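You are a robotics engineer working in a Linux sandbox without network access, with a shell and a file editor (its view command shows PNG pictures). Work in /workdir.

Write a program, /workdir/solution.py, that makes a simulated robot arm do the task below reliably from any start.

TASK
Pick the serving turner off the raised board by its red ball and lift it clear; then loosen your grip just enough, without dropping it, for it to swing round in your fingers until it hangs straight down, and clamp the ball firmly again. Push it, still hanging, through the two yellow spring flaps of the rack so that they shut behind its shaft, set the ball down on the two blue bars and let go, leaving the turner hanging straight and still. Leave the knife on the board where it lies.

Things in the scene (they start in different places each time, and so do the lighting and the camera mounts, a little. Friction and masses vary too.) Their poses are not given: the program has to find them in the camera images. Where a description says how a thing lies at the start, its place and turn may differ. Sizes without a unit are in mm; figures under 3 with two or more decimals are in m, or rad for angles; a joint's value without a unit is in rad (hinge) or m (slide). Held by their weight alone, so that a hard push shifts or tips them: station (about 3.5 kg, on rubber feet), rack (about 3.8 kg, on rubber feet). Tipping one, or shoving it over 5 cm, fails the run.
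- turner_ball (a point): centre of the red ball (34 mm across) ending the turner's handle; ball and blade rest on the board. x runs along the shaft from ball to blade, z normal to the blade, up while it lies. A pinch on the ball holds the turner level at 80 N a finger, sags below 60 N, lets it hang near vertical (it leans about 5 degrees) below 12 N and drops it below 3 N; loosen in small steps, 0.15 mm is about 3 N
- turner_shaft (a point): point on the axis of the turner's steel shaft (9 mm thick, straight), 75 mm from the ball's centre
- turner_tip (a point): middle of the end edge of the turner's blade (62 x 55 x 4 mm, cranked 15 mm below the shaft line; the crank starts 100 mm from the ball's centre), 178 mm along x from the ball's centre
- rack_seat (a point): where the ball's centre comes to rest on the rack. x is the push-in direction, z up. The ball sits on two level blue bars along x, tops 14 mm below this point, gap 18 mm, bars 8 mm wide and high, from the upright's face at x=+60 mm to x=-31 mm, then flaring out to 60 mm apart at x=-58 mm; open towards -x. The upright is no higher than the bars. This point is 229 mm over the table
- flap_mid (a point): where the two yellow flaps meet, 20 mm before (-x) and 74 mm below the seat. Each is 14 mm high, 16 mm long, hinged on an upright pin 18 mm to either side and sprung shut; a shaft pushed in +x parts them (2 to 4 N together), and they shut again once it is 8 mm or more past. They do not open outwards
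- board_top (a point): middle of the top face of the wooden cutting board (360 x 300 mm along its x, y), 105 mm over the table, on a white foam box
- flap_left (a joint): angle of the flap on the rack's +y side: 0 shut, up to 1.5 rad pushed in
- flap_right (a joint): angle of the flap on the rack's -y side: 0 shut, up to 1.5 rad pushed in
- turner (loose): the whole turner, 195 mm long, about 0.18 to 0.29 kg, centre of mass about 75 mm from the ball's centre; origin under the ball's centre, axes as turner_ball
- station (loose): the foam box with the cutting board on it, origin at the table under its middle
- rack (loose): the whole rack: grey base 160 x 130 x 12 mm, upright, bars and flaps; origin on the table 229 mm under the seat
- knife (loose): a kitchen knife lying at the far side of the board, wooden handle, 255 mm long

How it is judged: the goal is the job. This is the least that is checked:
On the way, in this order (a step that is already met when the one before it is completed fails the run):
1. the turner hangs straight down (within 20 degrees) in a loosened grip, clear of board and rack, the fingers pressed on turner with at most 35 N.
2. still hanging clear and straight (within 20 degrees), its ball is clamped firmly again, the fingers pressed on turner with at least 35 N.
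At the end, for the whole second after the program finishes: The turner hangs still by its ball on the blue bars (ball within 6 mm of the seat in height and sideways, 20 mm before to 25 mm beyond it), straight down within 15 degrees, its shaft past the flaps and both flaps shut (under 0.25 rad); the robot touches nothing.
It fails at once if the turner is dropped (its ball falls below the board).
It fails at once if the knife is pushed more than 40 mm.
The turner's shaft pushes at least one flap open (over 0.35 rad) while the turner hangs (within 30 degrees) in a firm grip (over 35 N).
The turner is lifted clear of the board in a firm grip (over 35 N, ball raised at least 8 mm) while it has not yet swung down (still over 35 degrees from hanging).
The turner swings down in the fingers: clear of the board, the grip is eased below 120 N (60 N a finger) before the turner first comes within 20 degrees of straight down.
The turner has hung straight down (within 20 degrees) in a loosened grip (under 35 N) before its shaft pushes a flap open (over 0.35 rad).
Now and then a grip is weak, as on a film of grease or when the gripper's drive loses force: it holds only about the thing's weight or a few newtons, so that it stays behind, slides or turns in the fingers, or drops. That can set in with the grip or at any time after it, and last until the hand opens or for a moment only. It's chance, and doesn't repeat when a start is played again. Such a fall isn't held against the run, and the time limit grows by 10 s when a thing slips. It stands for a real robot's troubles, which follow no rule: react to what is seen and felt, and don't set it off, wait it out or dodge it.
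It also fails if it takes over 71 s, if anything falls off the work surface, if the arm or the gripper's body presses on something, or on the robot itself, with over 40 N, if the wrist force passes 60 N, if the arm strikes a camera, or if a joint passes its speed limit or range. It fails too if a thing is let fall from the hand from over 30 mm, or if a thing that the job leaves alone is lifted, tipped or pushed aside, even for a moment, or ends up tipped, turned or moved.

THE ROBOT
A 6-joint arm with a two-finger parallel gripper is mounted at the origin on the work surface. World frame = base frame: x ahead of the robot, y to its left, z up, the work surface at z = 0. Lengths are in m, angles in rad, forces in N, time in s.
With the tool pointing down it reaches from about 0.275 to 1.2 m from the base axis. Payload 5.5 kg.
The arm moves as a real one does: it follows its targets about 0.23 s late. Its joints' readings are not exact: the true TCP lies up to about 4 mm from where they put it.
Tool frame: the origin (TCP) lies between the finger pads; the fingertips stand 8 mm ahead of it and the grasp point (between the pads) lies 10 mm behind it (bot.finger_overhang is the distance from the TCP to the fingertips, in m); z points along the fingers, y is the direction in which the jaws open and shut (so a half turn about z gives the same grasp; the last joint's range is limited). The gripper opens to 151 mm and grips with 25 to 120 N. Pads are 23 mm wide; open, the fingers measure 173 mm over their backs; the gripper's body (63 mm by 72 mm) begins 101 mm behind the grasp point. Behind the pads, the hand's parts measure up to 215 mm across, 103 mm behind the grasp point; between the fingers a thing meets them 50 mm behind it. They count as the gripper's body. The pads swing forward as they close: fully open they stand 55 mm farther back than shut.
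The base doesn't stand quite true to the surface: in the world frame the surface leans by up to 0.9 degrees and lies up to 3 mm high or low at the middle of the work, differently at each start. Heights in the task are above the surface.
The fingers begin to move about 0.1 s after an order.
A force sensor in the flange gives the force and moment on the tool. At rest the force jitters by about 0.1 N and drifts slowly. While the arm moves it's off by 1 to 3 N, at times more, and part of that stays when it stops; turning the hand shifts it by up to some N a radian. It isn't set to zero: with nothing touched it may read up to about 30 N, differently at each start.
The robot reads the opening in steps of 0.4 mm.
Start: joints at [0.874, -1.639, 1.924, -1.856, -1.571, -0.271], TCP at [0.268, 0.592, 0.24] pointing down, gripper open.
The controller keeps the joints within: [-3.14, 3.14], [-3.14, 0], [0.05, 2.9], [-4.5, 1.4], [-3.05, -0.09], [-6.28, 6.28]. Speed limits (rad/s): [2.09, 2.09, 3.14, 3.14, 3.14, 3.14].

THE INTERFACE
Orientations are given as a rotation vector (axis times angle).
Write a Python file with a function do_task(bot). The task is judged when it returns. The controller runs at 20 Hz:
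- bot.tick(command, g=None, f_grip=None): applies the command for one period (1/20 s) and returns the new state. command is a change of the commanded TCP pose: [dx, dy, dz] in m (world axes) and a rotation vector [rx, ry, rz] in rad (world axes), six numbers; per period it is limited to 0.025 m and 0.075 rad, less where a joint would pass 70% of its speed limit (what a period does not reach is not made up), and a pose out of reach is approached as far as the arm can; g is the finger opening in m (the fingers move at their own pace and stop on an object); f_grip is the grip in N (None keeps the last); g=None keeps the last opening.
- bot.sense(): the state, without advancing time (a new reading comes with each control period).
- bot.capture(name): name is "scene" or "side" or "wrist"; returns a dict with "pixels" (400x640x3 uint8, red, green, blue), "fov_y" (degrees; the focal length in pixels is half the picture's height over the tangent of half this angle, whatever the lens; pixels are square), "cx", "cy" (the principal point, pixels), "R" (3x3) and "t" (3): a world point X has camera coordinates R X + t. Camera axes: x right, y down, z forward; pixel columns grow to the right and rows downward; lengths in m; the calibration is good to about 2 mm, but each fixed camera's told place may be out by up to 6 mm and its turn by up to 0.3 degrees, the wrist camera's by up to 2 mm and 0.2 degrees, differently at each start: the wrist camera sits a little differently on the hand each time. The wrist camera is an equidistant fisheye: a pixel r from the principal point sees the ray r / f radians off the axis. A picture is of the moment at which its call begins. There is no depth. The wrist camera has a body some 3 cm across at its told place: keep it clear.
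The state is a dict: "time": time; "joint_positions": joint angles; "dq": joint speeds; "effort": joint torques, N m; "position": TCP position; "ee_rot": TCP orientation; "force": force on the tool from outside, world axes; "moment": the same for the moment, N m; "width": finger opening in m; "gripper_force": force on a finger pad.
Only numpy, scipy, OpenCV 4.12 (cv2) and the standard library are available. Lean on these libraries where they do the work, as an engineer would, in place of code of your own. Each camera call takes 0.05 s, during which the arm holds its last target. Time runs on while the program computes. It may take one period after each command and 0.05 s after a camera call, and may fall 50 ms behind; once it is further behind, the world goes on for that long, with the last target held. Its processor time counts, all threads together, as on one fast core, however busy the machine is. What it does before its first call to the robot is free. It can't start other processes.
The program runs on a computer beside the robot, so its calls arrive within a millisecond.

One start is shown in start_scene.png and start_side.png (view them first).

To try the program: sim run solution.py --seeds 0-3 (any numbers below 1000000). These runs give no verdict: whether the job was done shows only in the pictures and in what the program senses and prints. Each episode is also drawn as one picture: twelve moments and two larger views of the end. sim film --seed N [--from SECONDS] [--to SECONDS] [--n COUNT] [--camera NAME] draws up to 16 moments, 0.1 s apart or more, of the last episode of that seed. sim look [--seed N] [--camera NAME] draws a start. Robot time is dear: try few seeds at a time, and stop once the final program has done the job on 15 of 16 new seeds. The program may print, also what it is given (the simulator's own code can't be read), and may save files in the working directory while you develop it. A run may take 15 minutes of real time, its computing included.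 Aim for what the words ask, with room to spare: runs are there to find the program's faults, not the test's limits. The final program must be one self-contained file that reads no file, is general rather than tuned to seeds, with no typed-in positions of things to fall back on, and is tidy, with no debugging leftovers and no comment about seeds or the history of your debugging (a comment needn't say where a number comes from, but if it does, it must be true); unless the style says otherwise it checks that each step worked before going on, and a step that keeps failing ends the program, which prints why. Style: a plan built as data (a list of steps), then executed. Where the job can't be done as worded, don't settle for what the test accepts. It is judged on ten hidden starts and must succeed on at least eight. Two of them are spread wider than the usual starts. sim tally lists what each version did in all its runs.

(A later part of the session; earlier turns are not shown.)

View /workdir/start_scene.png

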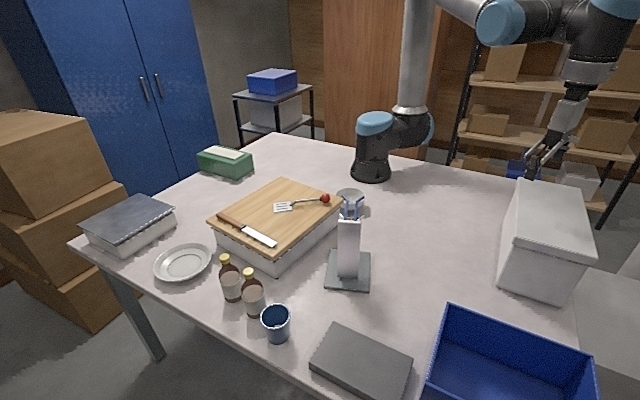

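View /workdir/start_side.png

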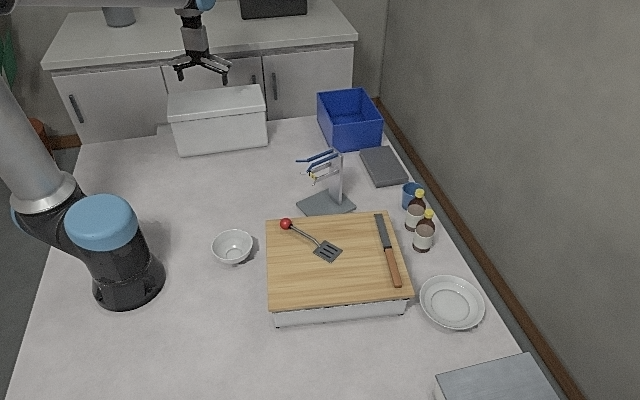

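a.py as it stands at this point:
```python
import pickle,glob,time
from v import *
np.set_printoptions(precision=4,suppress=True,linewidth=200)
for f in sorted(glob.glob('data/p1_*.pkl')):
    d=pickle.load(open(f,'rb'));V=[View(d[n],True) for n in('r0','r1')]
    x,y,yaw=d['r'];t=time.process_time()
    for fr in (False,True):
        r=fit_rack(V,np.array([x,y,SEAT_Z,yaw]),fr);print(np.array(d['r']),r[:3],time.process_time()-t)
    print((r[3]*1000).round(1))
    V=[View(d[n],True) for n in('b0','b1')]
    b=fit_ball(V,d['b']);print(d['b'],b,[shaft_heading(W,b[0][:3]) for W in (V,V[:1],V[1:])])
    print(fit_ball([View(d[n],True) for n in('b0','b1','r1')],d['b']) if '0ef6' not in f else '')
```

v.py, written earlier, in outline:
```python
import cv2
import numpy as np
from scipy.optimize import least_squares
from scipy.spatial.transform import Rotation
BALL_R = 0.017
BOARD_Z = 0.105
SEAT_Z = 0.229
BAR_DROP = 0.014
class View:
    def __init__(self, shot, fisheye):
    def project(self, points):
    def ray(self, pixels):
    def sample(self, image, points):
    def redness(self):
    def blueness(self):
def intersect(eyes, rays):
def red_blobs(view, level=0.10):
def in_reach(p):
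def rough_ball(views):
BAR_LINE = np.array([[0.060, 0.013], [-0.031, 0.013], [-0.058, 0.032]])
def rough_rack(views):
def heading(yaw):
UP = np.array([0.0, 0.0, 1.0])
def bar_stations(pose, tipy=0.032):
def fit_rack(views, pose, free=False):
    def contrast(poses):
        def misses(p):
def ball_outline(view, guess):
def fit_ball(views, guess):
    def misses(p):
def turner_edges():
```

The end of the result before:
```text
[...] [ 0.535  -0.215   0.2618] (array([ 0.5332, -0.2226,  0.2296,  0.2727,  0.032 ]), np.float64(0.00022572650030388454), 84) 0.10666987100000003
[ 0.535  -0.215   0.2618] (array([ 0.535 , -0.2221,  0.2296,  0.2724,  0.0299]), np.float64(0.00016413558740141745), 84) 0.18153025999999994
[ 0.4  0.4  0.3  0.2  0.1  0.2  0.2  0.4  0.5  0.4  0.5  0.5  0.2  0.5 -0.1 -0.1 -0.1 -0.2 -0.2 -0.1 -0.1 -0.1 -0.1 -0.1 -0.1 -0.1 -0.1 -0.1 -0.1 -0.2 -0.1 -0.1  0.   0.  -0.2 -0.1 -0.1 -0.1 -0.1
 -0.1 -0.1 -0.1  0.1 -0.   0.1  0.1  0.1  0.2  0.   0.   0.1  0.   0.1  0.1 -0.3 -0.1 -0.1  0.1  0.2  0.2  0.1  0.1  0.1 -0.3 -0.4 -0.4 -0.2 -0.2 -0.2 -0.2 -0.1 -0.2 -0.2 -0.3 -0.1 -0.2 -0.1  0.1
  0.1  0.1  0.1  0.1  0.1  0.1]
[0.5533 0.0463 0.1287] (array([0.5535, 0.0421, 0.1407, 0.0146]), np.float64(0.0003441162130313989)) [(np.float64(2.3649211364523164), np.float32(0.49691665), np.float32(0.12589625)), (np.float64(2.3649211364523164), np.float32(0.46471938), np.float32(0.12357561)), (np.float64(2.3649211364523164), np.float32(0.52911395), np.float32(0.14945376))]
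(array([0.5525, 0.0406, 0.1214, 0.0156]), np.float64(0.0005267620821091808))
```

```bash
cd /workdir; sed -i 's/0\.032/0.030/g' vis.py vis2.py; cat >> vis2.py <<'E'
def ball_ray(view,guess):
    o=ball_outline(view,guess)
    if o is None: return None
    m=o.mean(0)
    fit=least_squares(lambda n:o@n-1,m/(m@m),loss='soft_l1',f_scale=5e-5)
    return fit.x/np.linalg.norm(fit.x)
E
sed -i '/^def heading/,+1d' arm.py
cat vis.py vis2.py arm.py - > probe2.py <<'E'
import pickle
def do_task(bot):
    a=Arm(bot);D={}
    try: run(bot,a,D)
    finally:
        D['log']=a.log
        pickle.dump(D,open(f'data/p2_%08x.pkl'%(int(D['scene']['t'][0]*1e9)&0xffffffff),'wb'))
def run(bot,a,D):
    np.set_printoptions(precision=4,suppress=True)
    def cap(k,n='wrist'):
        c=bot.capture(n);D[k]=dict(c,s=bot.sense());return View(c,n=='wrist')
    V=[cap(n,n) for n in('scene','side')]
    b=rough_ball(V)[0][1];x,y,yaw,_=rough_rack(V)[0]
    a.move(a.pos+[0,0,.06]);V=[]
    for k,dy in enumerate((.07,-.07)):
        a.move(np.array([x,y,.28])-.075*heading(yaw)+dy*heading(yaw+np.pi/2),yaw);a.settle();V.append(cap(f'r{k}'))
    rack=fit_rack(V,np.array([x,y,SEAT_Z,yaw]))[0];print(rack);D['rack']=rack
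    a.move(np.array([b[0],b[1],.28])-.08*heading(yaw));a.settle();v=cap('b0')
    d=ball_ray(v,b);b=v.eye+d*(b[2]-v.eye[2])/d[2]
    h=shaft_heading([v],b)[0];V=[]
    for k,dy in enumerate((.06,-.06)):
        a.move(b+.07*UP-.02*heading(h)+dy*heading(h+np.pi/2),h);a.settle();V.append(cap(f'b{k+1}'))
    b,miss=intersect([v.eye for v in V],[ball_ray(v,b) for v in V]);h2=shaft_heading(V,b);print(b,miss,h,h2);D['ball']=b
    h=h+wrap(h2[0]-h)
    a.tick(g=.052,f=120);a.move(b+.04*UP,h);a.settle();cap('g0')
    a.move(b-.004*UP,speed=.06);a.settle();cap('g1')
    a.tick(g=.02,f=120);a.wait(1);cap('g2');print('grip',a.s)
    a.move(a.pos+.22*UP,speed=.15);a.settle();cap('l0');cap('l0s','side');print('lift',a.s)
    g=a.s['width']-.007;k=0
    while a.s['gripper_force']>8 and k<300:
        F=a.s['gripper_force'];g+=.0001 if F>40 else .00004;a.tick(g=g);k+=1
        if k%10==0: cap(f'l{k}')
    a.wait(1.5);cap('h0');cap('h0s','side')
    a.tick(g=.02,f=120);a.wait(.8);cap('h1');print('clamp',a.s)
    seat=rack[:3];yaw=rack[3];e=heading(yaw)
    a.move(np.r_[a.pos[:2],.43]);a.move(np.r_[(seat-.09*e)[:2],.43],yaw);a.settle();cap('e0')
    a.move(seat-.09*e+.004*UP);a.settle();cap('e1');cap('e1s','side')
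    a.move(seat-.04*e+.004*UP,speed=.05);a.settle();cap('e2')
    a.move(seat+.008*e+.004*UP,speed=.03);a.settle();cap('e3');cap('e3s','side')
    f0=a.s['force'][2]
    for k in range(80):
        a.tick(a.pos-.0002*UP)
        if a.s['force'][2]-f0>2.5:break
    a.settle();print('down',a.s['position']-seat,a.s['force'][2]-f0);cap('e4')
    g=a.s['width']-.002
    for k in range(50):
        g+=.0002;a.tick(g=g)
    a.tick(g=.055);a.wait(.4);cap('e5')
    a.move(a.pos+.06*UP,speed=.1)
    for k in range(8): cap(f'f{k}');a.wait(.1)
    cap('fs','side')
E
sim run probe2.py --seeds 0
```

```text
seed 0: ran (52.43 s, 0.53 s of it while the program computed)
  peaks (forces smoothed over 0.04 s; joint_speed as a share of its limit): {'wrist_N': 16.45, 'joint_speed': 0.53}
  printed:
    [ 0.5302 -0.2057  0.2307  0.1832  0.03  ]
    [0.6426 0.1145 0.1248] 4.3183964031990984e-05 -2.897246558310587 (np.float64(-2.897246558310587), np.float32(0.6811734), np.float32(0.22723125))
    grip {'time': 17.7417, 'joint_positions': array([-0.0936, -1.5513,  2.0647, -2.0868, -1.571 ,  2.8037]), 'dq': array([ 0.0002, -0.0004,  0.0004, -0.0006,  0.0009,  0.0001]), 'effort': array([  0.4892, -38.3501, -35.5279,  -2.5072,   0.3209,   0.0028]), 'position': array([0.6439, 0.1142, 0.122 ]), 'ee_rot': array([-0.3824,  3.1157, -0.0011]), 'force': array([-3.8373, -6.0458, -3.2237]), 'moment': array([-0.4829, -0.527 , -0.048 ]), 'gripper_force': 124.4227945804596, 'width': 0.025461}
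    lift {'time': 20.3917, 'joint_positions': array([-0.0936, -1.6668,  1.7703, -1.6741, -1.5708,  2.8037]), 'dq': array([ 0.0004, -0.0003, -0.004 ,  0.0046,  0.0001, -0.0001]), 'effort': array([ -0.3793, -39.9494, -49.7681,  -4.6321,  -0.1158,  -0.001 ]), 'position': array([0.6426, 0.1145, 0.3404]), 'ee_rot': array([ 0.3828, -3.118 , -0.0001]), 'force': array([ -5.6065,  -5.2277, -15.8593]), 'moment': array([-0.0112,  0.0261, -0.055 ]), 'gripper_force': 125.62023282051086, 'width': 0.025461}
    clamp {'time': 32.6417, 'joint_positions': array([-0.0936, -1.6669,  1.77  , -1.6735, -1.5708,  2.8037]), 'dq': array([ 0.0001, -0.0002,  0.0002, -0.0001,  0.0007, -0.0005]), 'effort': array([ -0.3639, -40.1503, -50.003 ,  -4.6896,  -0.0722,   0.0115]), 'position': array([0.6425, 0.1145, 0.3406]), 'ee_rot': array([ 0.3828, -3.1178, -0.0001]), 'force': array([ -5.4509,  -5.1182, -15.7088]), 'moment': array([-0.0242,  0.1161, -0.0556]), 'gripper_force': 127.01573252677917, 'width': 0.025092000000000003}
    down [ 0.0079  0.0015 -0.0031] 6.094612653279581
seed 0 drawn, picture: /workdir/pics/film_18_0.png
1 run
```

```bash
cd /workdir; cat > a.py <<'E'
import pickle,glob,numpy as np,cv2
import matplotlib; matplotlib.use('Agg'); import matplotlib.pyplot as plt
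d=pickle.load(open('data/p2_0ef6c7fb.pkl','rb'));L=[l for l in d['log'] if l['time']>15]
t=[l['time'] for l in L];g=lambda k:np.array([l[k] if l[k] is not None else np.nan for l in L])
f,ax=plt.subplots(5,figsize=(18,14),sharex=True)
ax[0].plot(t,g('gripper_force'),'.-');ax[1].plot(t,g('width'),t,g('g'),'.');ax[1].set_ylim(.02,.04);ax[2].plot(t,g('force')-d['g1']['s']['force']);ax[3].plot(t,g('moment')-d['g1']['s']['moment']);ax[4].plot(t,g('position'))
[a.grid() for a in ax];plt.tight_layout();plt.savefig('m2.png')
E
python3 a.py; cat > b.py <<'E'
import pickle,glob,numpy as np,cv2
d=pickle.load(open('data/p2_0ef6c7fb.pkl','rb'))
K=[k for k in d if isinstance(d[k],dict) and k[0] in 'glhef' and k not in('f1','f3','f5')];I=[]
for k in K:
    im=np.ascontiguousarray(d[k]['pixels'][0:300,190:510,::-1]);cv2.putText(im,'%s %.1f %.0f'%(k,d[k]['s']['time'],d[k]['s']['gripper_force']),(5,20),0,.6,(0,255,255),2);I.append(im)
while len(I)%6:I.append(I[0]*0)
cv2.imwrite('m1.png',np.vstack([np.hstack(I[k:k+6]) for k in range(0,len(I),6)]))
E
python3 b.py
```

View /workdir/m1.png

View /workdir/m2.png

```text
Traceback (most recent call last):
  File "/workdir/a.py", line 2, in <module>
    import matplotlib; matplotlib.use('Agg'); import matplotlib.pyplot as plt
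    ^^^^^^^^^^^^^^^^^
ModuleNotFoundError: No module named 'matplotlib'
```

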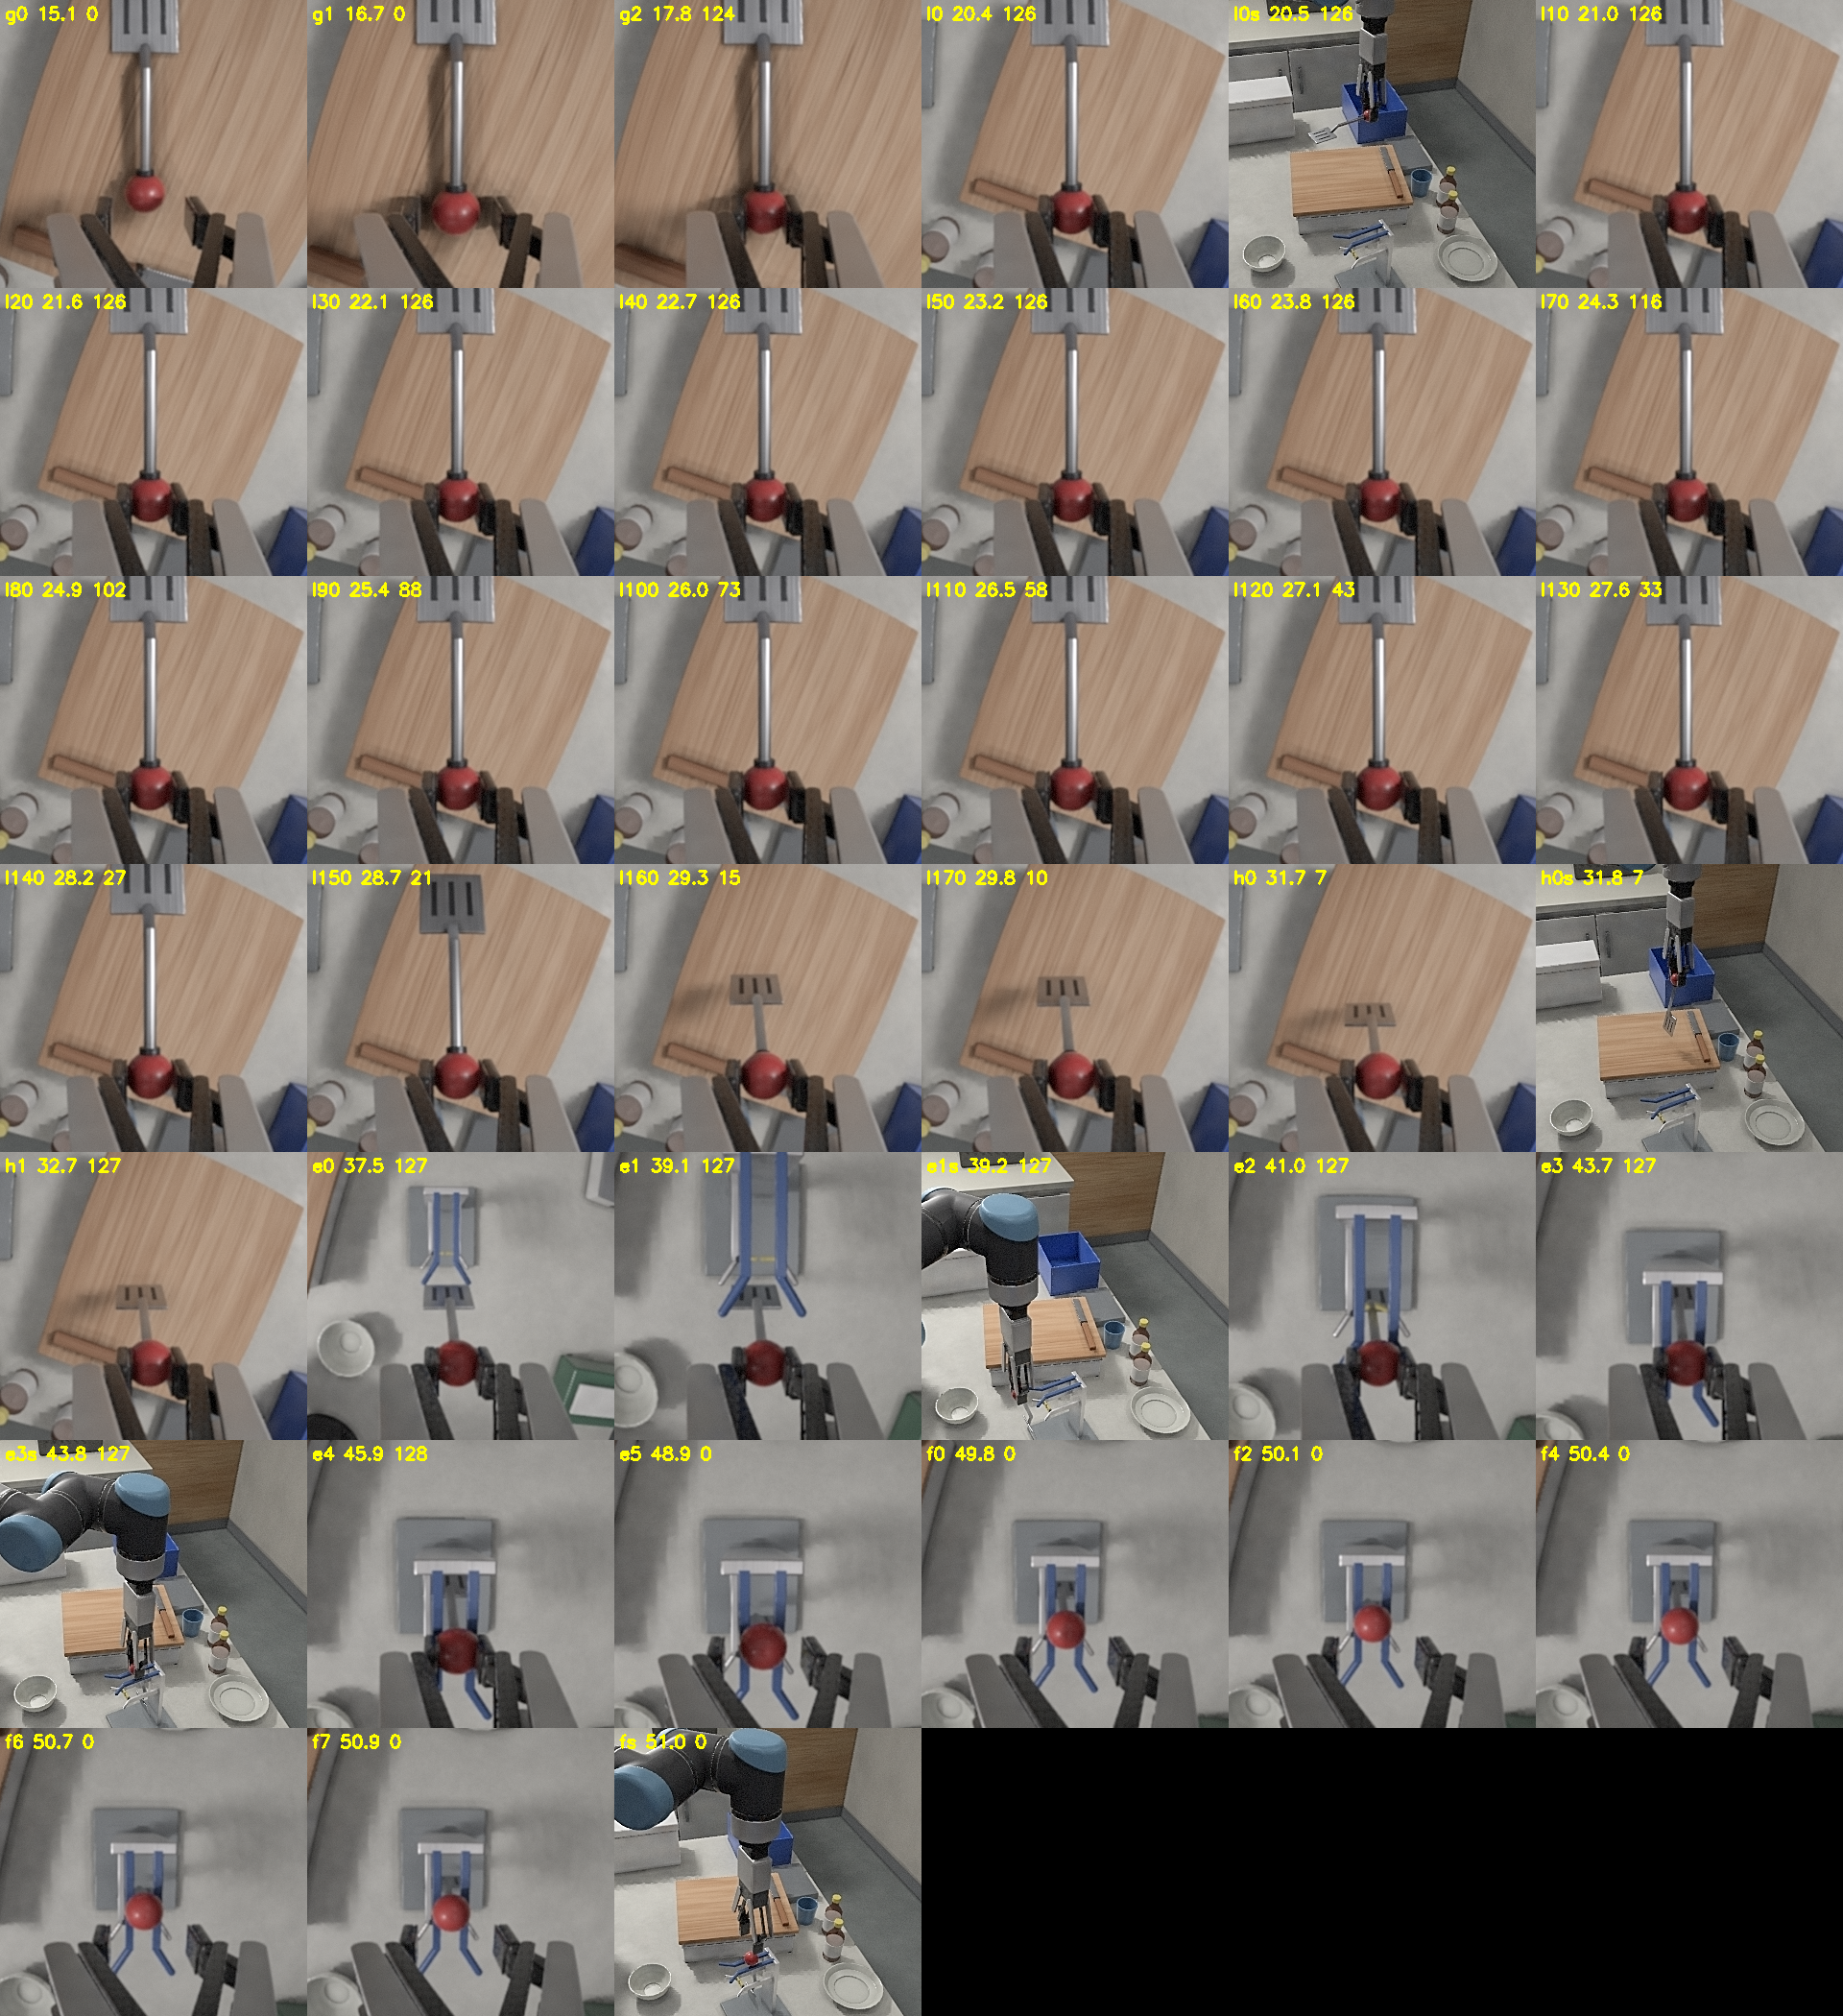

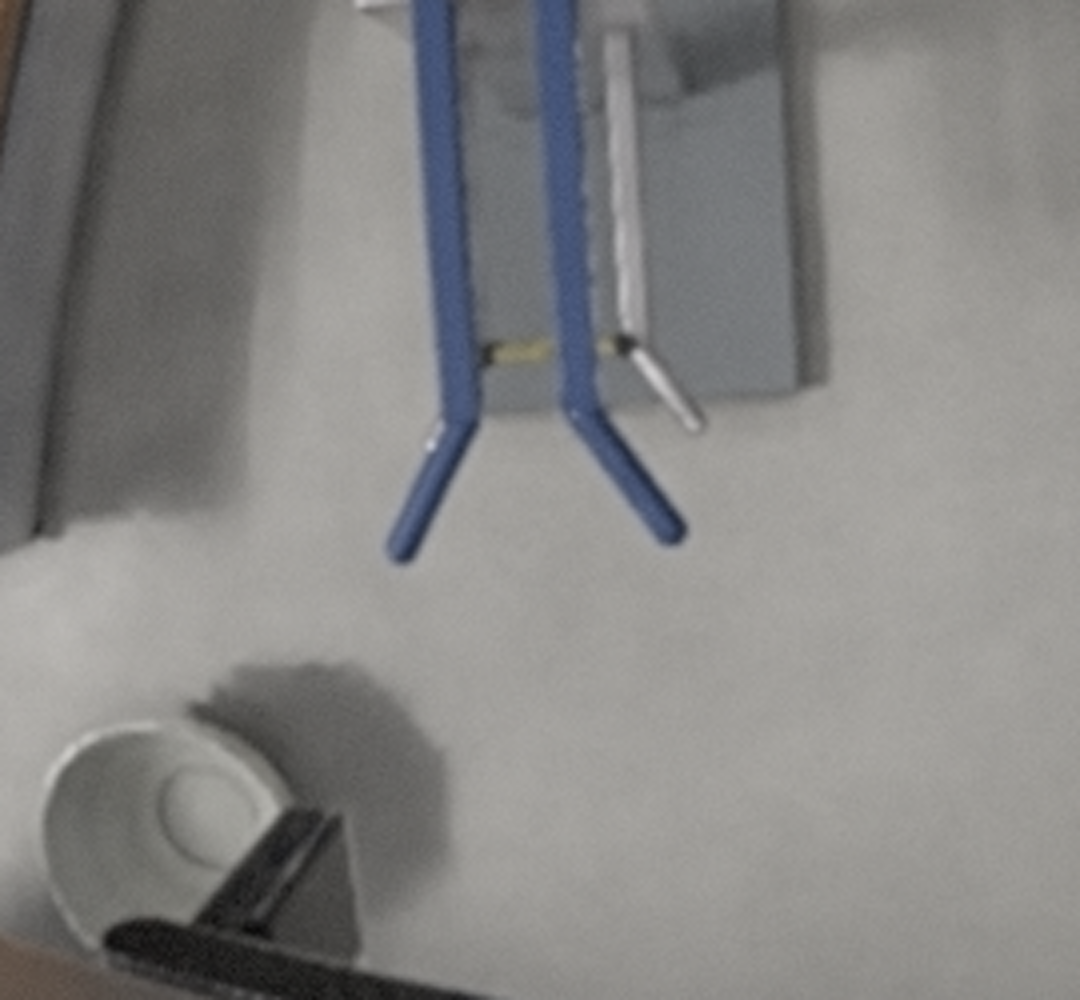

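```bash
cd /workdir; cat > plot.py <<'E'
import numpy as np,cv2
def plot(t,panels,fn,W=1700,H=240):
    t=np.array(t);out=[]
    for name,Y in panels:
        Y=np.array(Y,float).reshape(len(t),-1);im=np.full((H,W,3),255,np.uint8);lo,hi=np.nanmin(Y),np.nanmax(Y)+1e-9
        X=60+(t-t[0])/(t[-1]-t[0])*(W-70);fy=lambda y:H-15-(y-lo)/(hi-lo)*(H-30)
        for v in np.linspace(lo,hi,6):cv2.line(im,(60,int(fy(v))),(W,int(fy(v))),(220,)*3);cv2.putText(im,'%.4g'%v,(0,int(fy(v))),0,.4,(0,0,0))
        for s in range(int(t[0])+1,int(t[-1])+1):
            x=int(np.interp(s,t,X));cv2.line(im,(x,0),(x,H),(230,)*3);cv2.putText(im,str(s),(x,H-2),0,.35,(0,0,0))
        for k in range(Y.shape[1]):
            ok=~np.isnan(Y[:,k]);cv2.polylines(im,[np.c_[X,fy(Y[:,k])][ok].astype(np.int32)],False,[(0,0,255),(0,160,0),(255,0,0)][k],1,cv2.LINE_AA)
        cv2.putText(im,name,(70,14),0,.5,(0,0,0));out.append(im)
    cv2.imwrite(fn,np.vstack(out))
E
cat vis.py vis2.py > v.py; cat > a.py <<'E'
import pickle
from v import *
from plot import plot
np.set_printoptions(precision=4,suppress=True,linewidth=200)
d=pickle.load(open('data/p2_0ef6c7fb.pkl','rb'));L=[l for l in d['log'] if l['time']>15]
t=[l['time'] for l in L];g=lambda k:np.array([l[k] if l[k] is not None else np.nan for l in L])
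Rt=Rotation.from_rotvec(g('ee_rot'))
plot(t,[('gf',g('gripper_force')),('w',np.clip(np.c_[g('width'),g('g')],.02,.04)),('F',g('force')-d['g1']['s']['force']),('M tool',Rt.inv().apply(g('moment'))),('pos',g('position')),('err',np.clip(g('position')-g('cmd'),-.003,.003))],'m2.png')
for l in L:
    if 16.6<l['time']<17.6 or 28.3<l['time']<30.3: print(round(l['time'],2),l['g'],l['width'],round(l['gripper_force'],1),l['force'],l['moment'])
for k in ['g1','g2','l0','l100','l140','l160','h0','h1','e0','e1','e3','e4','e5']:
    v=View(d[k],True);s=d[k]['s'];R=Rotation.from_rotvec(s['ee_rot']);r=R.inv().apply(ball_ray(v,s['position']));e=R.inv().apply(v.eye-s['position'])
    print(k,(e+r*(-.004-e[2])/r[2])*1000)
E
python3 a.py
```

View /workdir/m2.png

```text
16.64 None 0.052029000000000006 0.0 [ -5.6168  -4.7876 -13.7344] [-0.0406  0.1627 -0.0551]
16.74 0.02 0.052029000000000006 0.0 [ -5.568   -4.9732 -13.7989] [-0.0434  0.173  -0.0568]
16.79 None 0.052029000000000006 0.0 [ -5.6642  -5.0459 -14.1227] [-0.0409  0.1678 -0.0447]
16.84 None 0.045756000000000005 0.0 [ -5.41    -4.8617 -14.0853] [-0.0385  0.1524 -0.0475]
16.89 None 0.037638000000000005 0.0 [ -5.4581  -5.0184 -14.0591] [-0.0483  0.1515 -0.0561]
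16.94 None 0.030627 46.1 [-11.1771  -6.6416  -0.2167] [-0.5279  2.2775 -0.0778]
16.99 None 0.025830000000000002 124.7 [-8.8438 -6.259   0.3107] [-0.4555  1.5893 -0.0671]
17.04 None 0.025461 124.4 [-4.058  -6.3854 -2.8814] [-0.5249 -0.4417 -0.0367]
17.09 None 0.025461 124.4 [-3.5976 -6.1087 -3.1994] [-0.5074 -0.5479 -0.038 ]
17.14 None 0.025461 124.4 [-3.5724 -5.8605 -3.2912] [-0.4868 -0.549  -0.0452]
17.19 None 0.025461 124.4 [-3.6552 -6.0582 -3.1783] [-0.4872 -0.5363 -0.0357]
17.24 None 0.025461 124.4 [-3.5732 -5.9107 -3.2273] [-0.4864 -0.5276 -0.0396]
17.29 None 0.025461 124.4 [-3.6959 -6.289  -3.236 ] [-0.4857 -0.5345 -0.0506]
17.34 None 0.025461 124.4 [-3.6072 -5.9702 -3.2145] [-0.4816 -0.5283 -0.0399]
17.39 None 0.025461 124.4 [-3.5061 -6.1712 -3.1499] [-0.489  -0.5333 -0.0457]
17.44 None 0.025461 124.4 [-3.7213 -6.051  -3.3071] [-0.4861 -0.5352 -0.0379]
17.49 None 0.025461 124.4 [-3.7191 -6.0824 -3.2587] [-0.4816 -0.5246 -0.0425]
17.54 None 0.025461 124.4 [-3.6317 -6.0753 -2.9809] [-0.4892 -0.5184 -0.0424]
17.59 None 0.025461 124.4 [-3.6067 -5.8766 -3.2834] [-0.484  -0.5283 -0.0455]
28.34 0.0316209999999999 0.031734000000000005 25.7 [ -5.5557  -5.0201 -15.9277] [ 0.0064  0.0178 -0.0506]
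28.39 0.0316609999999999 0.031734000000000005 25.1 [ -5.6221  -5.1071 -16.1413] [-0.0011  0.0189 -0.0556]
28.44 0.031700999999999896 0.031734000000000005 24.6 [ -5.4499  -5.147  -16.0275] [-0.0038  0.0141 -0.0504]
28.49 0.031740999999999894 0.031734000000000005 24.0 [ -5.4548  -5.2472 -16.0542] [-0.0031  0.0271 -0.0615]
28.54 0.03178099999999989 0.031734000000000005 23.4 [ -5.3049  -5.2366 -16.1235] [-0.0079  0.0336 -0.0478]
28.59 0.03182099999999989 0.031734000000000005 22.9 [ -5.565   -5.1834 -15.9378] [-0.0162  0.0633 -0.0629]
28.64 0.03186099999999989 0.031734000000000005 22.3 [ -5.7074  -5.1639 -15.8939] [-0.0137  0.0646 -0.047 ]
28.69 0.03190099999999989 0.032103 21.7 [ -5.6614  -5.1966 -15.8593] [-0.0113  0.084  -0.0513]
28.79 0.031940999999999886 0.032103 20.5 [ -5.5645  -5.0802 -16.0432] [-0.0264  0.1047 -0.056 ]
28.84 0.031980999999999885 0.032103 20.4 [ -5.4753  -4.9111 -16.2458] [-0.0099  0.083  -0.0536]
28.89 0.03202099999999988 0.032103 19.8 [ -5.2581  -5.1495 -16.1742] [-0.0108  0.0298 -0.0478]
28.94 0.03206099999999988 0.032103 19.3 [ -5.1827  -5.0158 -16.1208] [ 0.0098 -0.0107 -0.0551]
28.99 0.03210099999999988 0.032103 18.7 [ -5.134   -5.1317 -16.0711] [ 0.0102 -0.0382 -0.0513]
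29.04 0.03214099999999988 0.032103 18.1 [ -5.2239  -4.9772 -16.2003] [ 0.0095 -0.0462 -0.0606]
29.09 0.032180999999999876 0.032103 17.6 [ -5.4755  -5.0891 -16.2138] [-0.011   0.066  -0.0432]
29.14 0.032220999999999875 0.032103 17.1 [ -5.5057  -5.2612 -15.9368] [-0.0435  0.1825 -0.0542]
29.19 0.03226099999999987 0.032103 16.5 [ -5.8126  -5.3129 -15.9705] [-0.043   0.1878 -0.0558]
29.24 0.03230099999999987 0.032472 16.0 [ -5.5441  -5.1634 -16.0306] [-0.0135  0.107  -0.051 ]
29.34 0.03234099999999987 0.032472 15.0 [ -5.3512  -5.0176 -15.9686] [-0.0124  0.0492 -0.0573]
29.39 0.03238099999999987 0.032472 15.0 [ -5.5671  -5.0373 -16.3065] [-0.0227  0.1102 -0.0582]
29.44 0.03242099999999987 0.032472 14.4 [ -5.6899  -5.1268 -16.221 ] [-0.0371  0.1429 -0.0478]
29.49 0.032460999999999865 0.032472 13.9 [ -5.5672  -5.0061 -15.9639] [-0.0375  0.1416 -0.0559]
29.54 0.03250099999999986 0.032472 13.4 [ -5.5497  -4.9889 -16.0877] [-0.0152  0.0937 -0.0475]
29.59 0.03254099999999986 0.032472 12.9 [ -5.5735  -5.0573 -16.0542] [-0.0074  0.0688 -0.0487]
29.64 0.03258099999999986 0.032472 12.4 [ -5.3239  -5.0413 -16.1489] [-0.0184  0.0794 -0.053 ]
29.69 0.03262099999999986 0.032472 11.9 [ -5.4539  -5.2057 -16.1381] [-0.0294  0.1107 -0.0497]
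29.74 0.03266099999999986 0.032472 11.4 [ -5.3798  -5.0009 -16.0314] [-0.026   0.1334 -0.0573]
29.79 0.032700999999999855 0.032841 11.0 [ -5.6722  -5.0519 -16.2638] [-0.0244  0.1283 -0.0587]
29.89 0.032740999999999854 0.032841 10.0 [ -5.4582  -5.131  -16.0758] [-0.0231  0.1138 -0.0513]
29.94 0.03278099999999985 0.032841 10.0 [ -5.4725  -5.0499 -16.2039] [-0.0189  0.1084 -0.0474]
29.99 0.03282099999999985 0.032841 9.6 [ -5.4824  -4.9639 -16.1535] [-0.0208  0.106  -0.0491]
30.04 0.03286099999999985 0.032841 9.1 [ -5.6169  -5.2163 -16.0406] [-0.0217  0.1062 -0.0501]
30.09 0.03290099999999985 0.032841 8.7 [ -5.4341  -5.1454 -16.1534] [-0.023   0.1205 -0.0539]
30.14 0.032940999999999845 0.032841 8.3 [ -5.4964  -5.0685 -16.0947] [-0.0194  0.1161 -0.0545]
30.19 0.032980999999999844 0.032841 7.8 [ -5.5544  -5.1139 -16.0451] [-0.0332  0.1335 -0.052 ]
30.24 None 0.032841 7.4 [ -5.3994  -5.1902 -16.05  ] [-0.026   0.112  -0.0546]
30.29 None 0.032841 7.0 [ -5.5155  -4.9544 -16.1718] [-0.0179  0.1222 -0.0522]
g1 [ 0.2657 -0.0747 -4.    ]
g2 [ 0.7508  1.279  -4.    ]
l0 [ 0.3836  1.3041 -4.    ]
l100 [ 0.1581  1.4644 -4.    ]
l140 [-0.0383  0.9896 -4.    ]
l160 [-0.3554  0.8969 -4.    ]
h0 [-0.3842  0.8524 -4.    ]
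h1 [ 0.2755  1.2905 -4.    ]
e0 [ 0.0222  0.365  -4.    ]
e1 [ 0.1981  0.0677 -4.    ]
e3 [ 0.3252  0.0167 -4.    ]
e4 [ 0.3696 -0.0685 -4.    ]
e5 [ 4.061  -0.2439 -4.    ]
```

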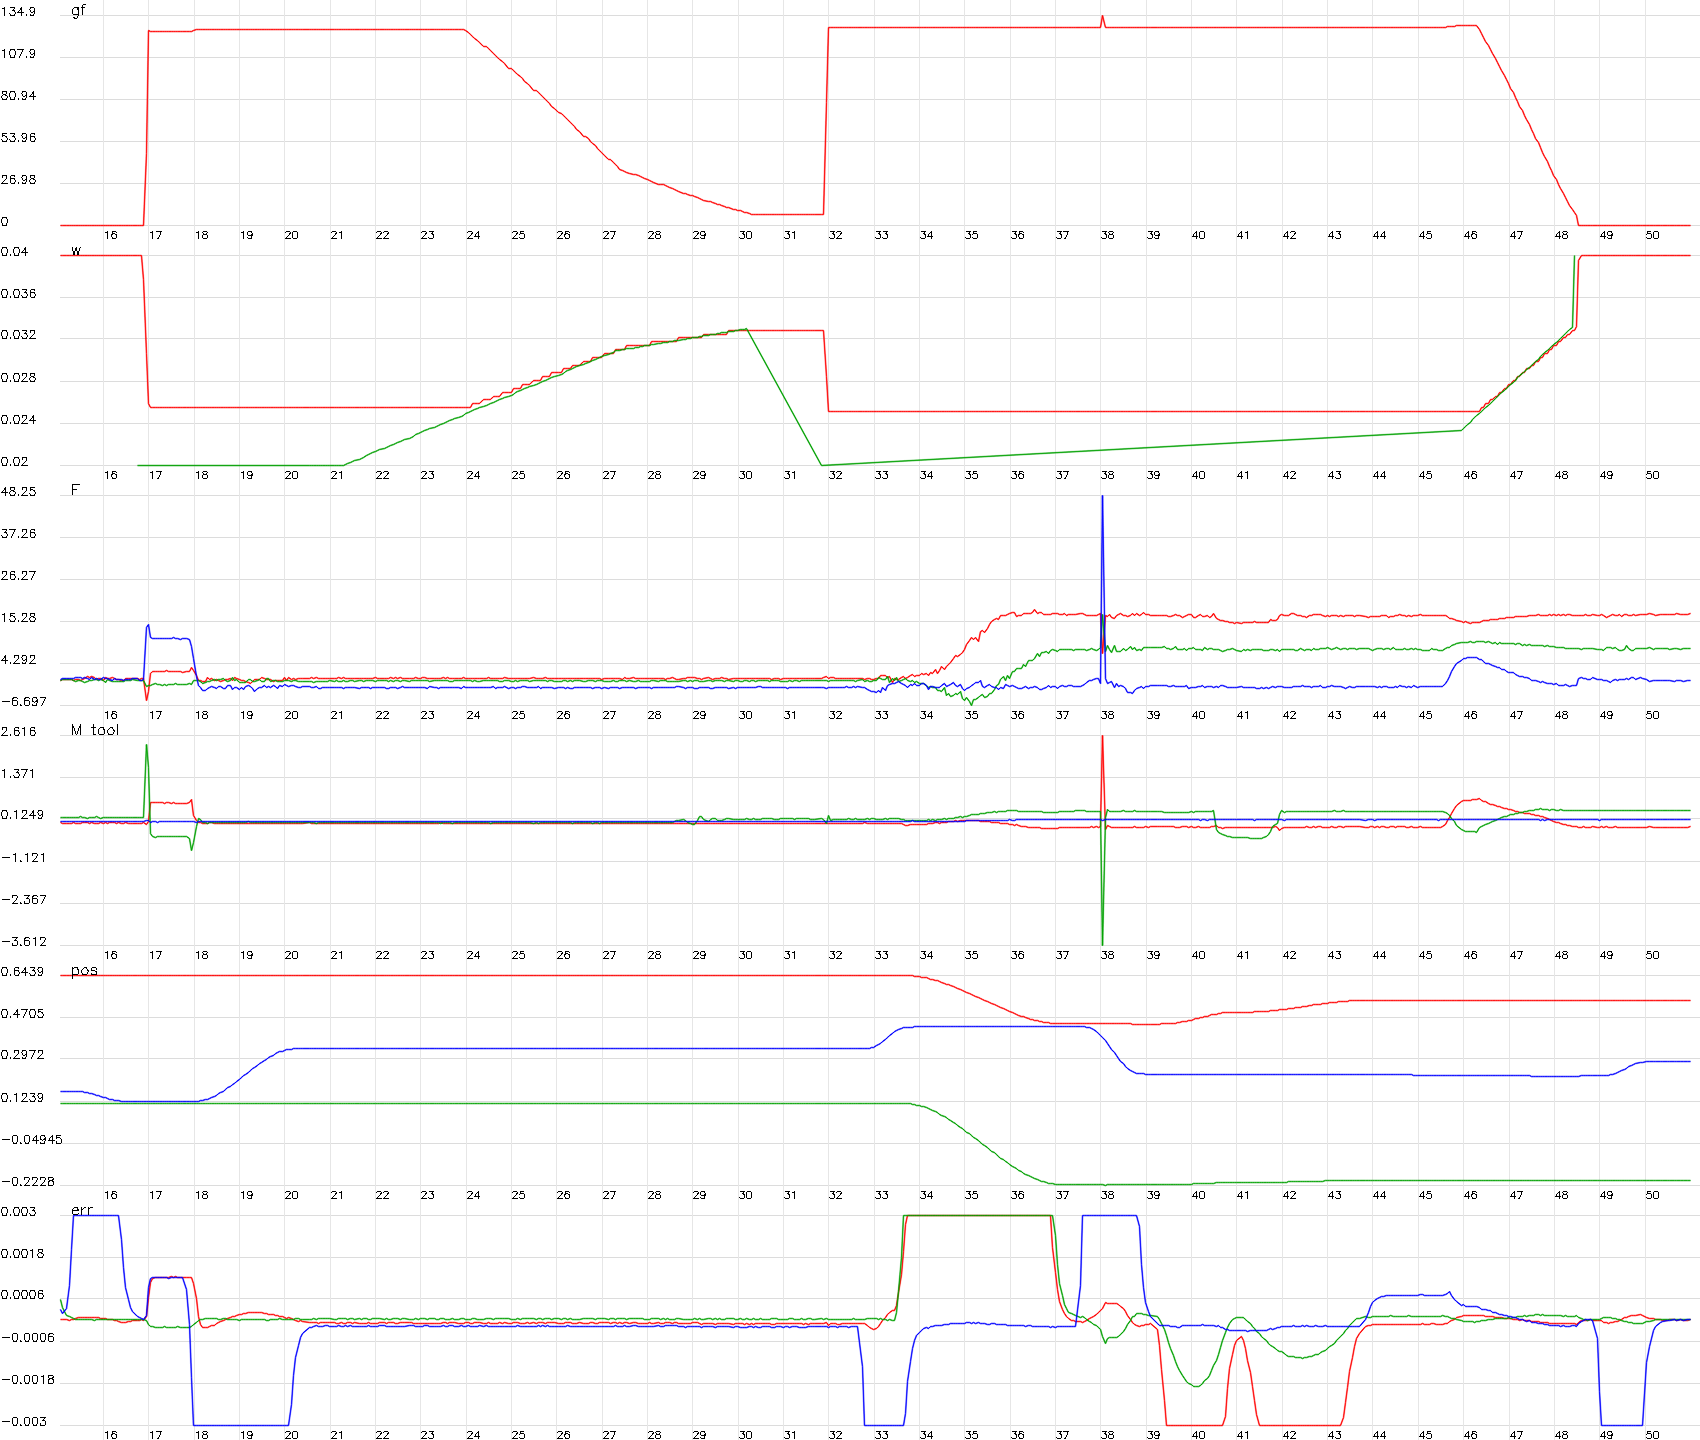

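```bash
cd /workdir; cat > a.py <<'E'
import pickle
from v import *
np.set_printoptions(precision=4,suppress=True,linewidth=200)
d=pickle.load(open('data/p2_0ef6c7fb.pkl','rb'))
p,n=turner_edges()
out=[]
for k in ['g2','l0','l140','l150','l160','l170','h0','h1','e0','e1','e2','e3','e4','e5']:
    v=View(d[k],True);s=d[k]['s'];R=Rotation.from_rotvec(s['ee_rot']);m=R.as_matrix();yaw=np.arctan2(m[1,0],m[0,0])
    ball=s['position']+R.apply([0,.001,-.004])
    A=np.stack(np.meshgrid(np.arange(-10,125,1.),np.arange(-6,6.1,1)),-1).reshape(-1,2)
    Rs=(Rotation.from_euler('z',yaw)*Rotation.from_euler('YZ',A,degrees=True)).as_matrix()
    P=np.einsum('kij,nj->kni',Rs,p)+ball;N=np.einsum('kij,nj->kni',Rs,n)
    U=v.project(P);D=v.project(P+N*.001)-U;D=D/np.linalg.norm(D,axis=-1,keepdims=True)*1.5
    im=cv2.GaussianBlur(np.dstack([6*v.blueness(),np.log(v.rgb.sum(-1)+30)]),(0,0),.7)
    g=lambda U:cv2.remap(im,U.astype(np.float32),None,1,borderMode=1)
    sc=np.tanh(np.linalg.norm(g(U+D)-g(U-D),axis=-1)/.25).mean(1);i=sc.argmax()
    print(k,round(s['gripper_force']),90-A[i,0],A[i,1],sc[i],sc[np.abs(A[:,0]-A[i,0])>6].max())
    I=cv2.resize(d[k]['pixels'][0:260,280:410,::-1],None,fx=2,fy=2)
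    for u in U[i]:cv2.circle(I,tuple(((u-[280,0]+.25)*2).round().astype(int).tolist()),1,(0,255,0),-1)
    out.append(I)
cv2.imwrite('m1.png',np.vstack([np.hstack(out[:7]),np.hstack(out[7:])]))
E
python3 a.py
```

View /workdir/m1.png

```text
g2 124 -22.0 -3.0 0.8593165 0.80245864
l0 126 -21.0 -2.0 0.84883225 0.80003965
l140 27 -22.0 -3.0 0.8175069 0.7834293
l150 21 68.0 1.0 0.90110403 0.8215992
l160 15 -22.0 -6.0 0.7932859 0.7103682
l170 10 -21.0 -3.0 0.77477723 0.70427793
h0 7 -21.0 -2.0 0.75151616 0.66220134
h1 127 -21.0 -2.0 0.78983754 0.65360576
e0 127 15.0 1.0 0.77423364 0.7329418
e1 127 -25.0 4.0 0.8060207 0.805585
e2 127 -25.0 -6.0 0.7855513 0.7646992
e3 127 -25.0 4.0 0.81017303 0.6769013
e4 128 -25.0 4.0 0.8187357 0.71278745
e5 0 -22.0 4.0 0.751891 0.6549885
```

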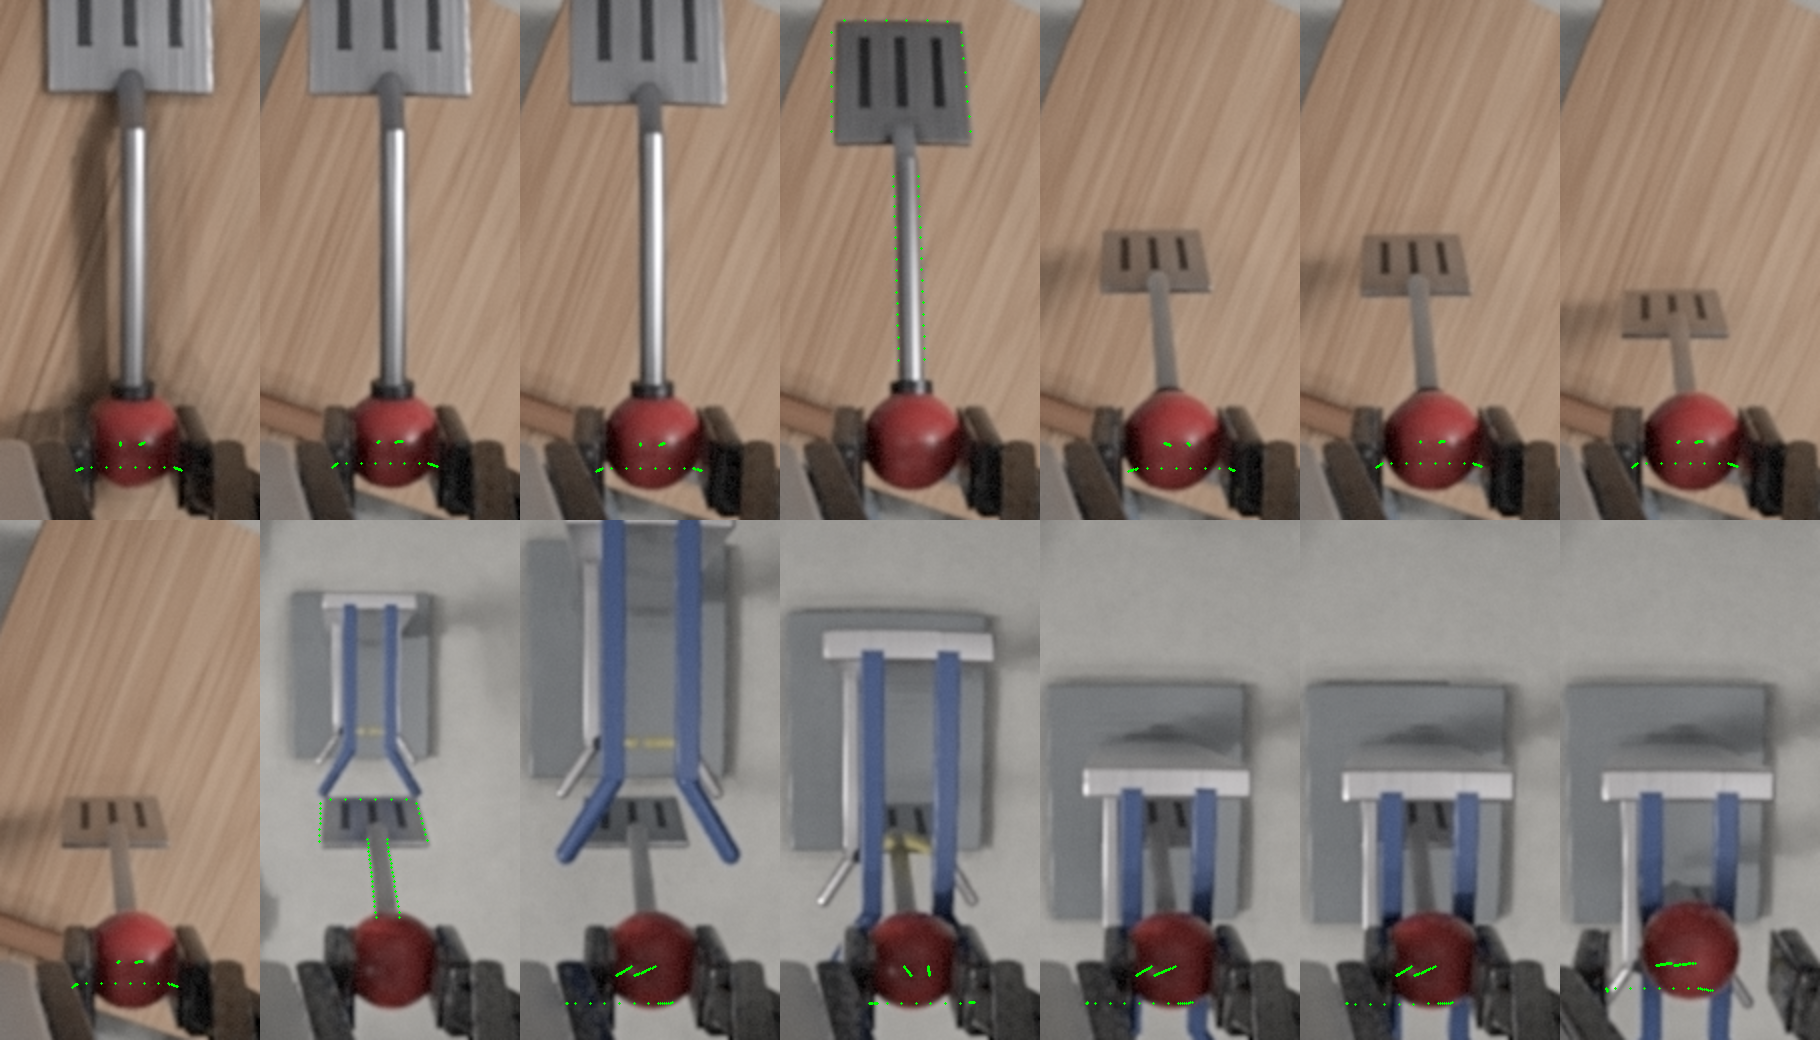

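```bash
cd /workdir; cat > a.py <<'E'
import pickle
from v import *
d=pickle.load(open('data/p2_0ef6c7fb.pkl','rb'))
h=-2.897;b=d['ball']
xs=np.arange(-.03,.2,.0002);ys=np.arange(-.04,.04,.0002)
G=b+xs[None,:,None]*heading(h)+ys[:,None,None]*heading(h+np.pi/2)-.013*UP
o=[]
for k in('b1','b2','g0'):
    v=View(d[k],True);I=np.ascontiguousarray(v.sample(v.rgb,G)[...,::-1].astype(np.uint8))
    for x in range(0,200,10):cv2.line(I,((x+30)*5,0),((x+30)*5,30),(0,255,0));cv2.putText(I,str(x),((x+30)*5,42),0,.4,(0,0,0))
    for y in range(-30,31,10):cv2.line(I,(1080,(y+40)*5),(1150,(y+40)*5),(0,255,0))
    o.append(I)
cv2.imwrite('m1.png',np.vstack(o))
E
python3 a.py
```

View /workdir/m1.png

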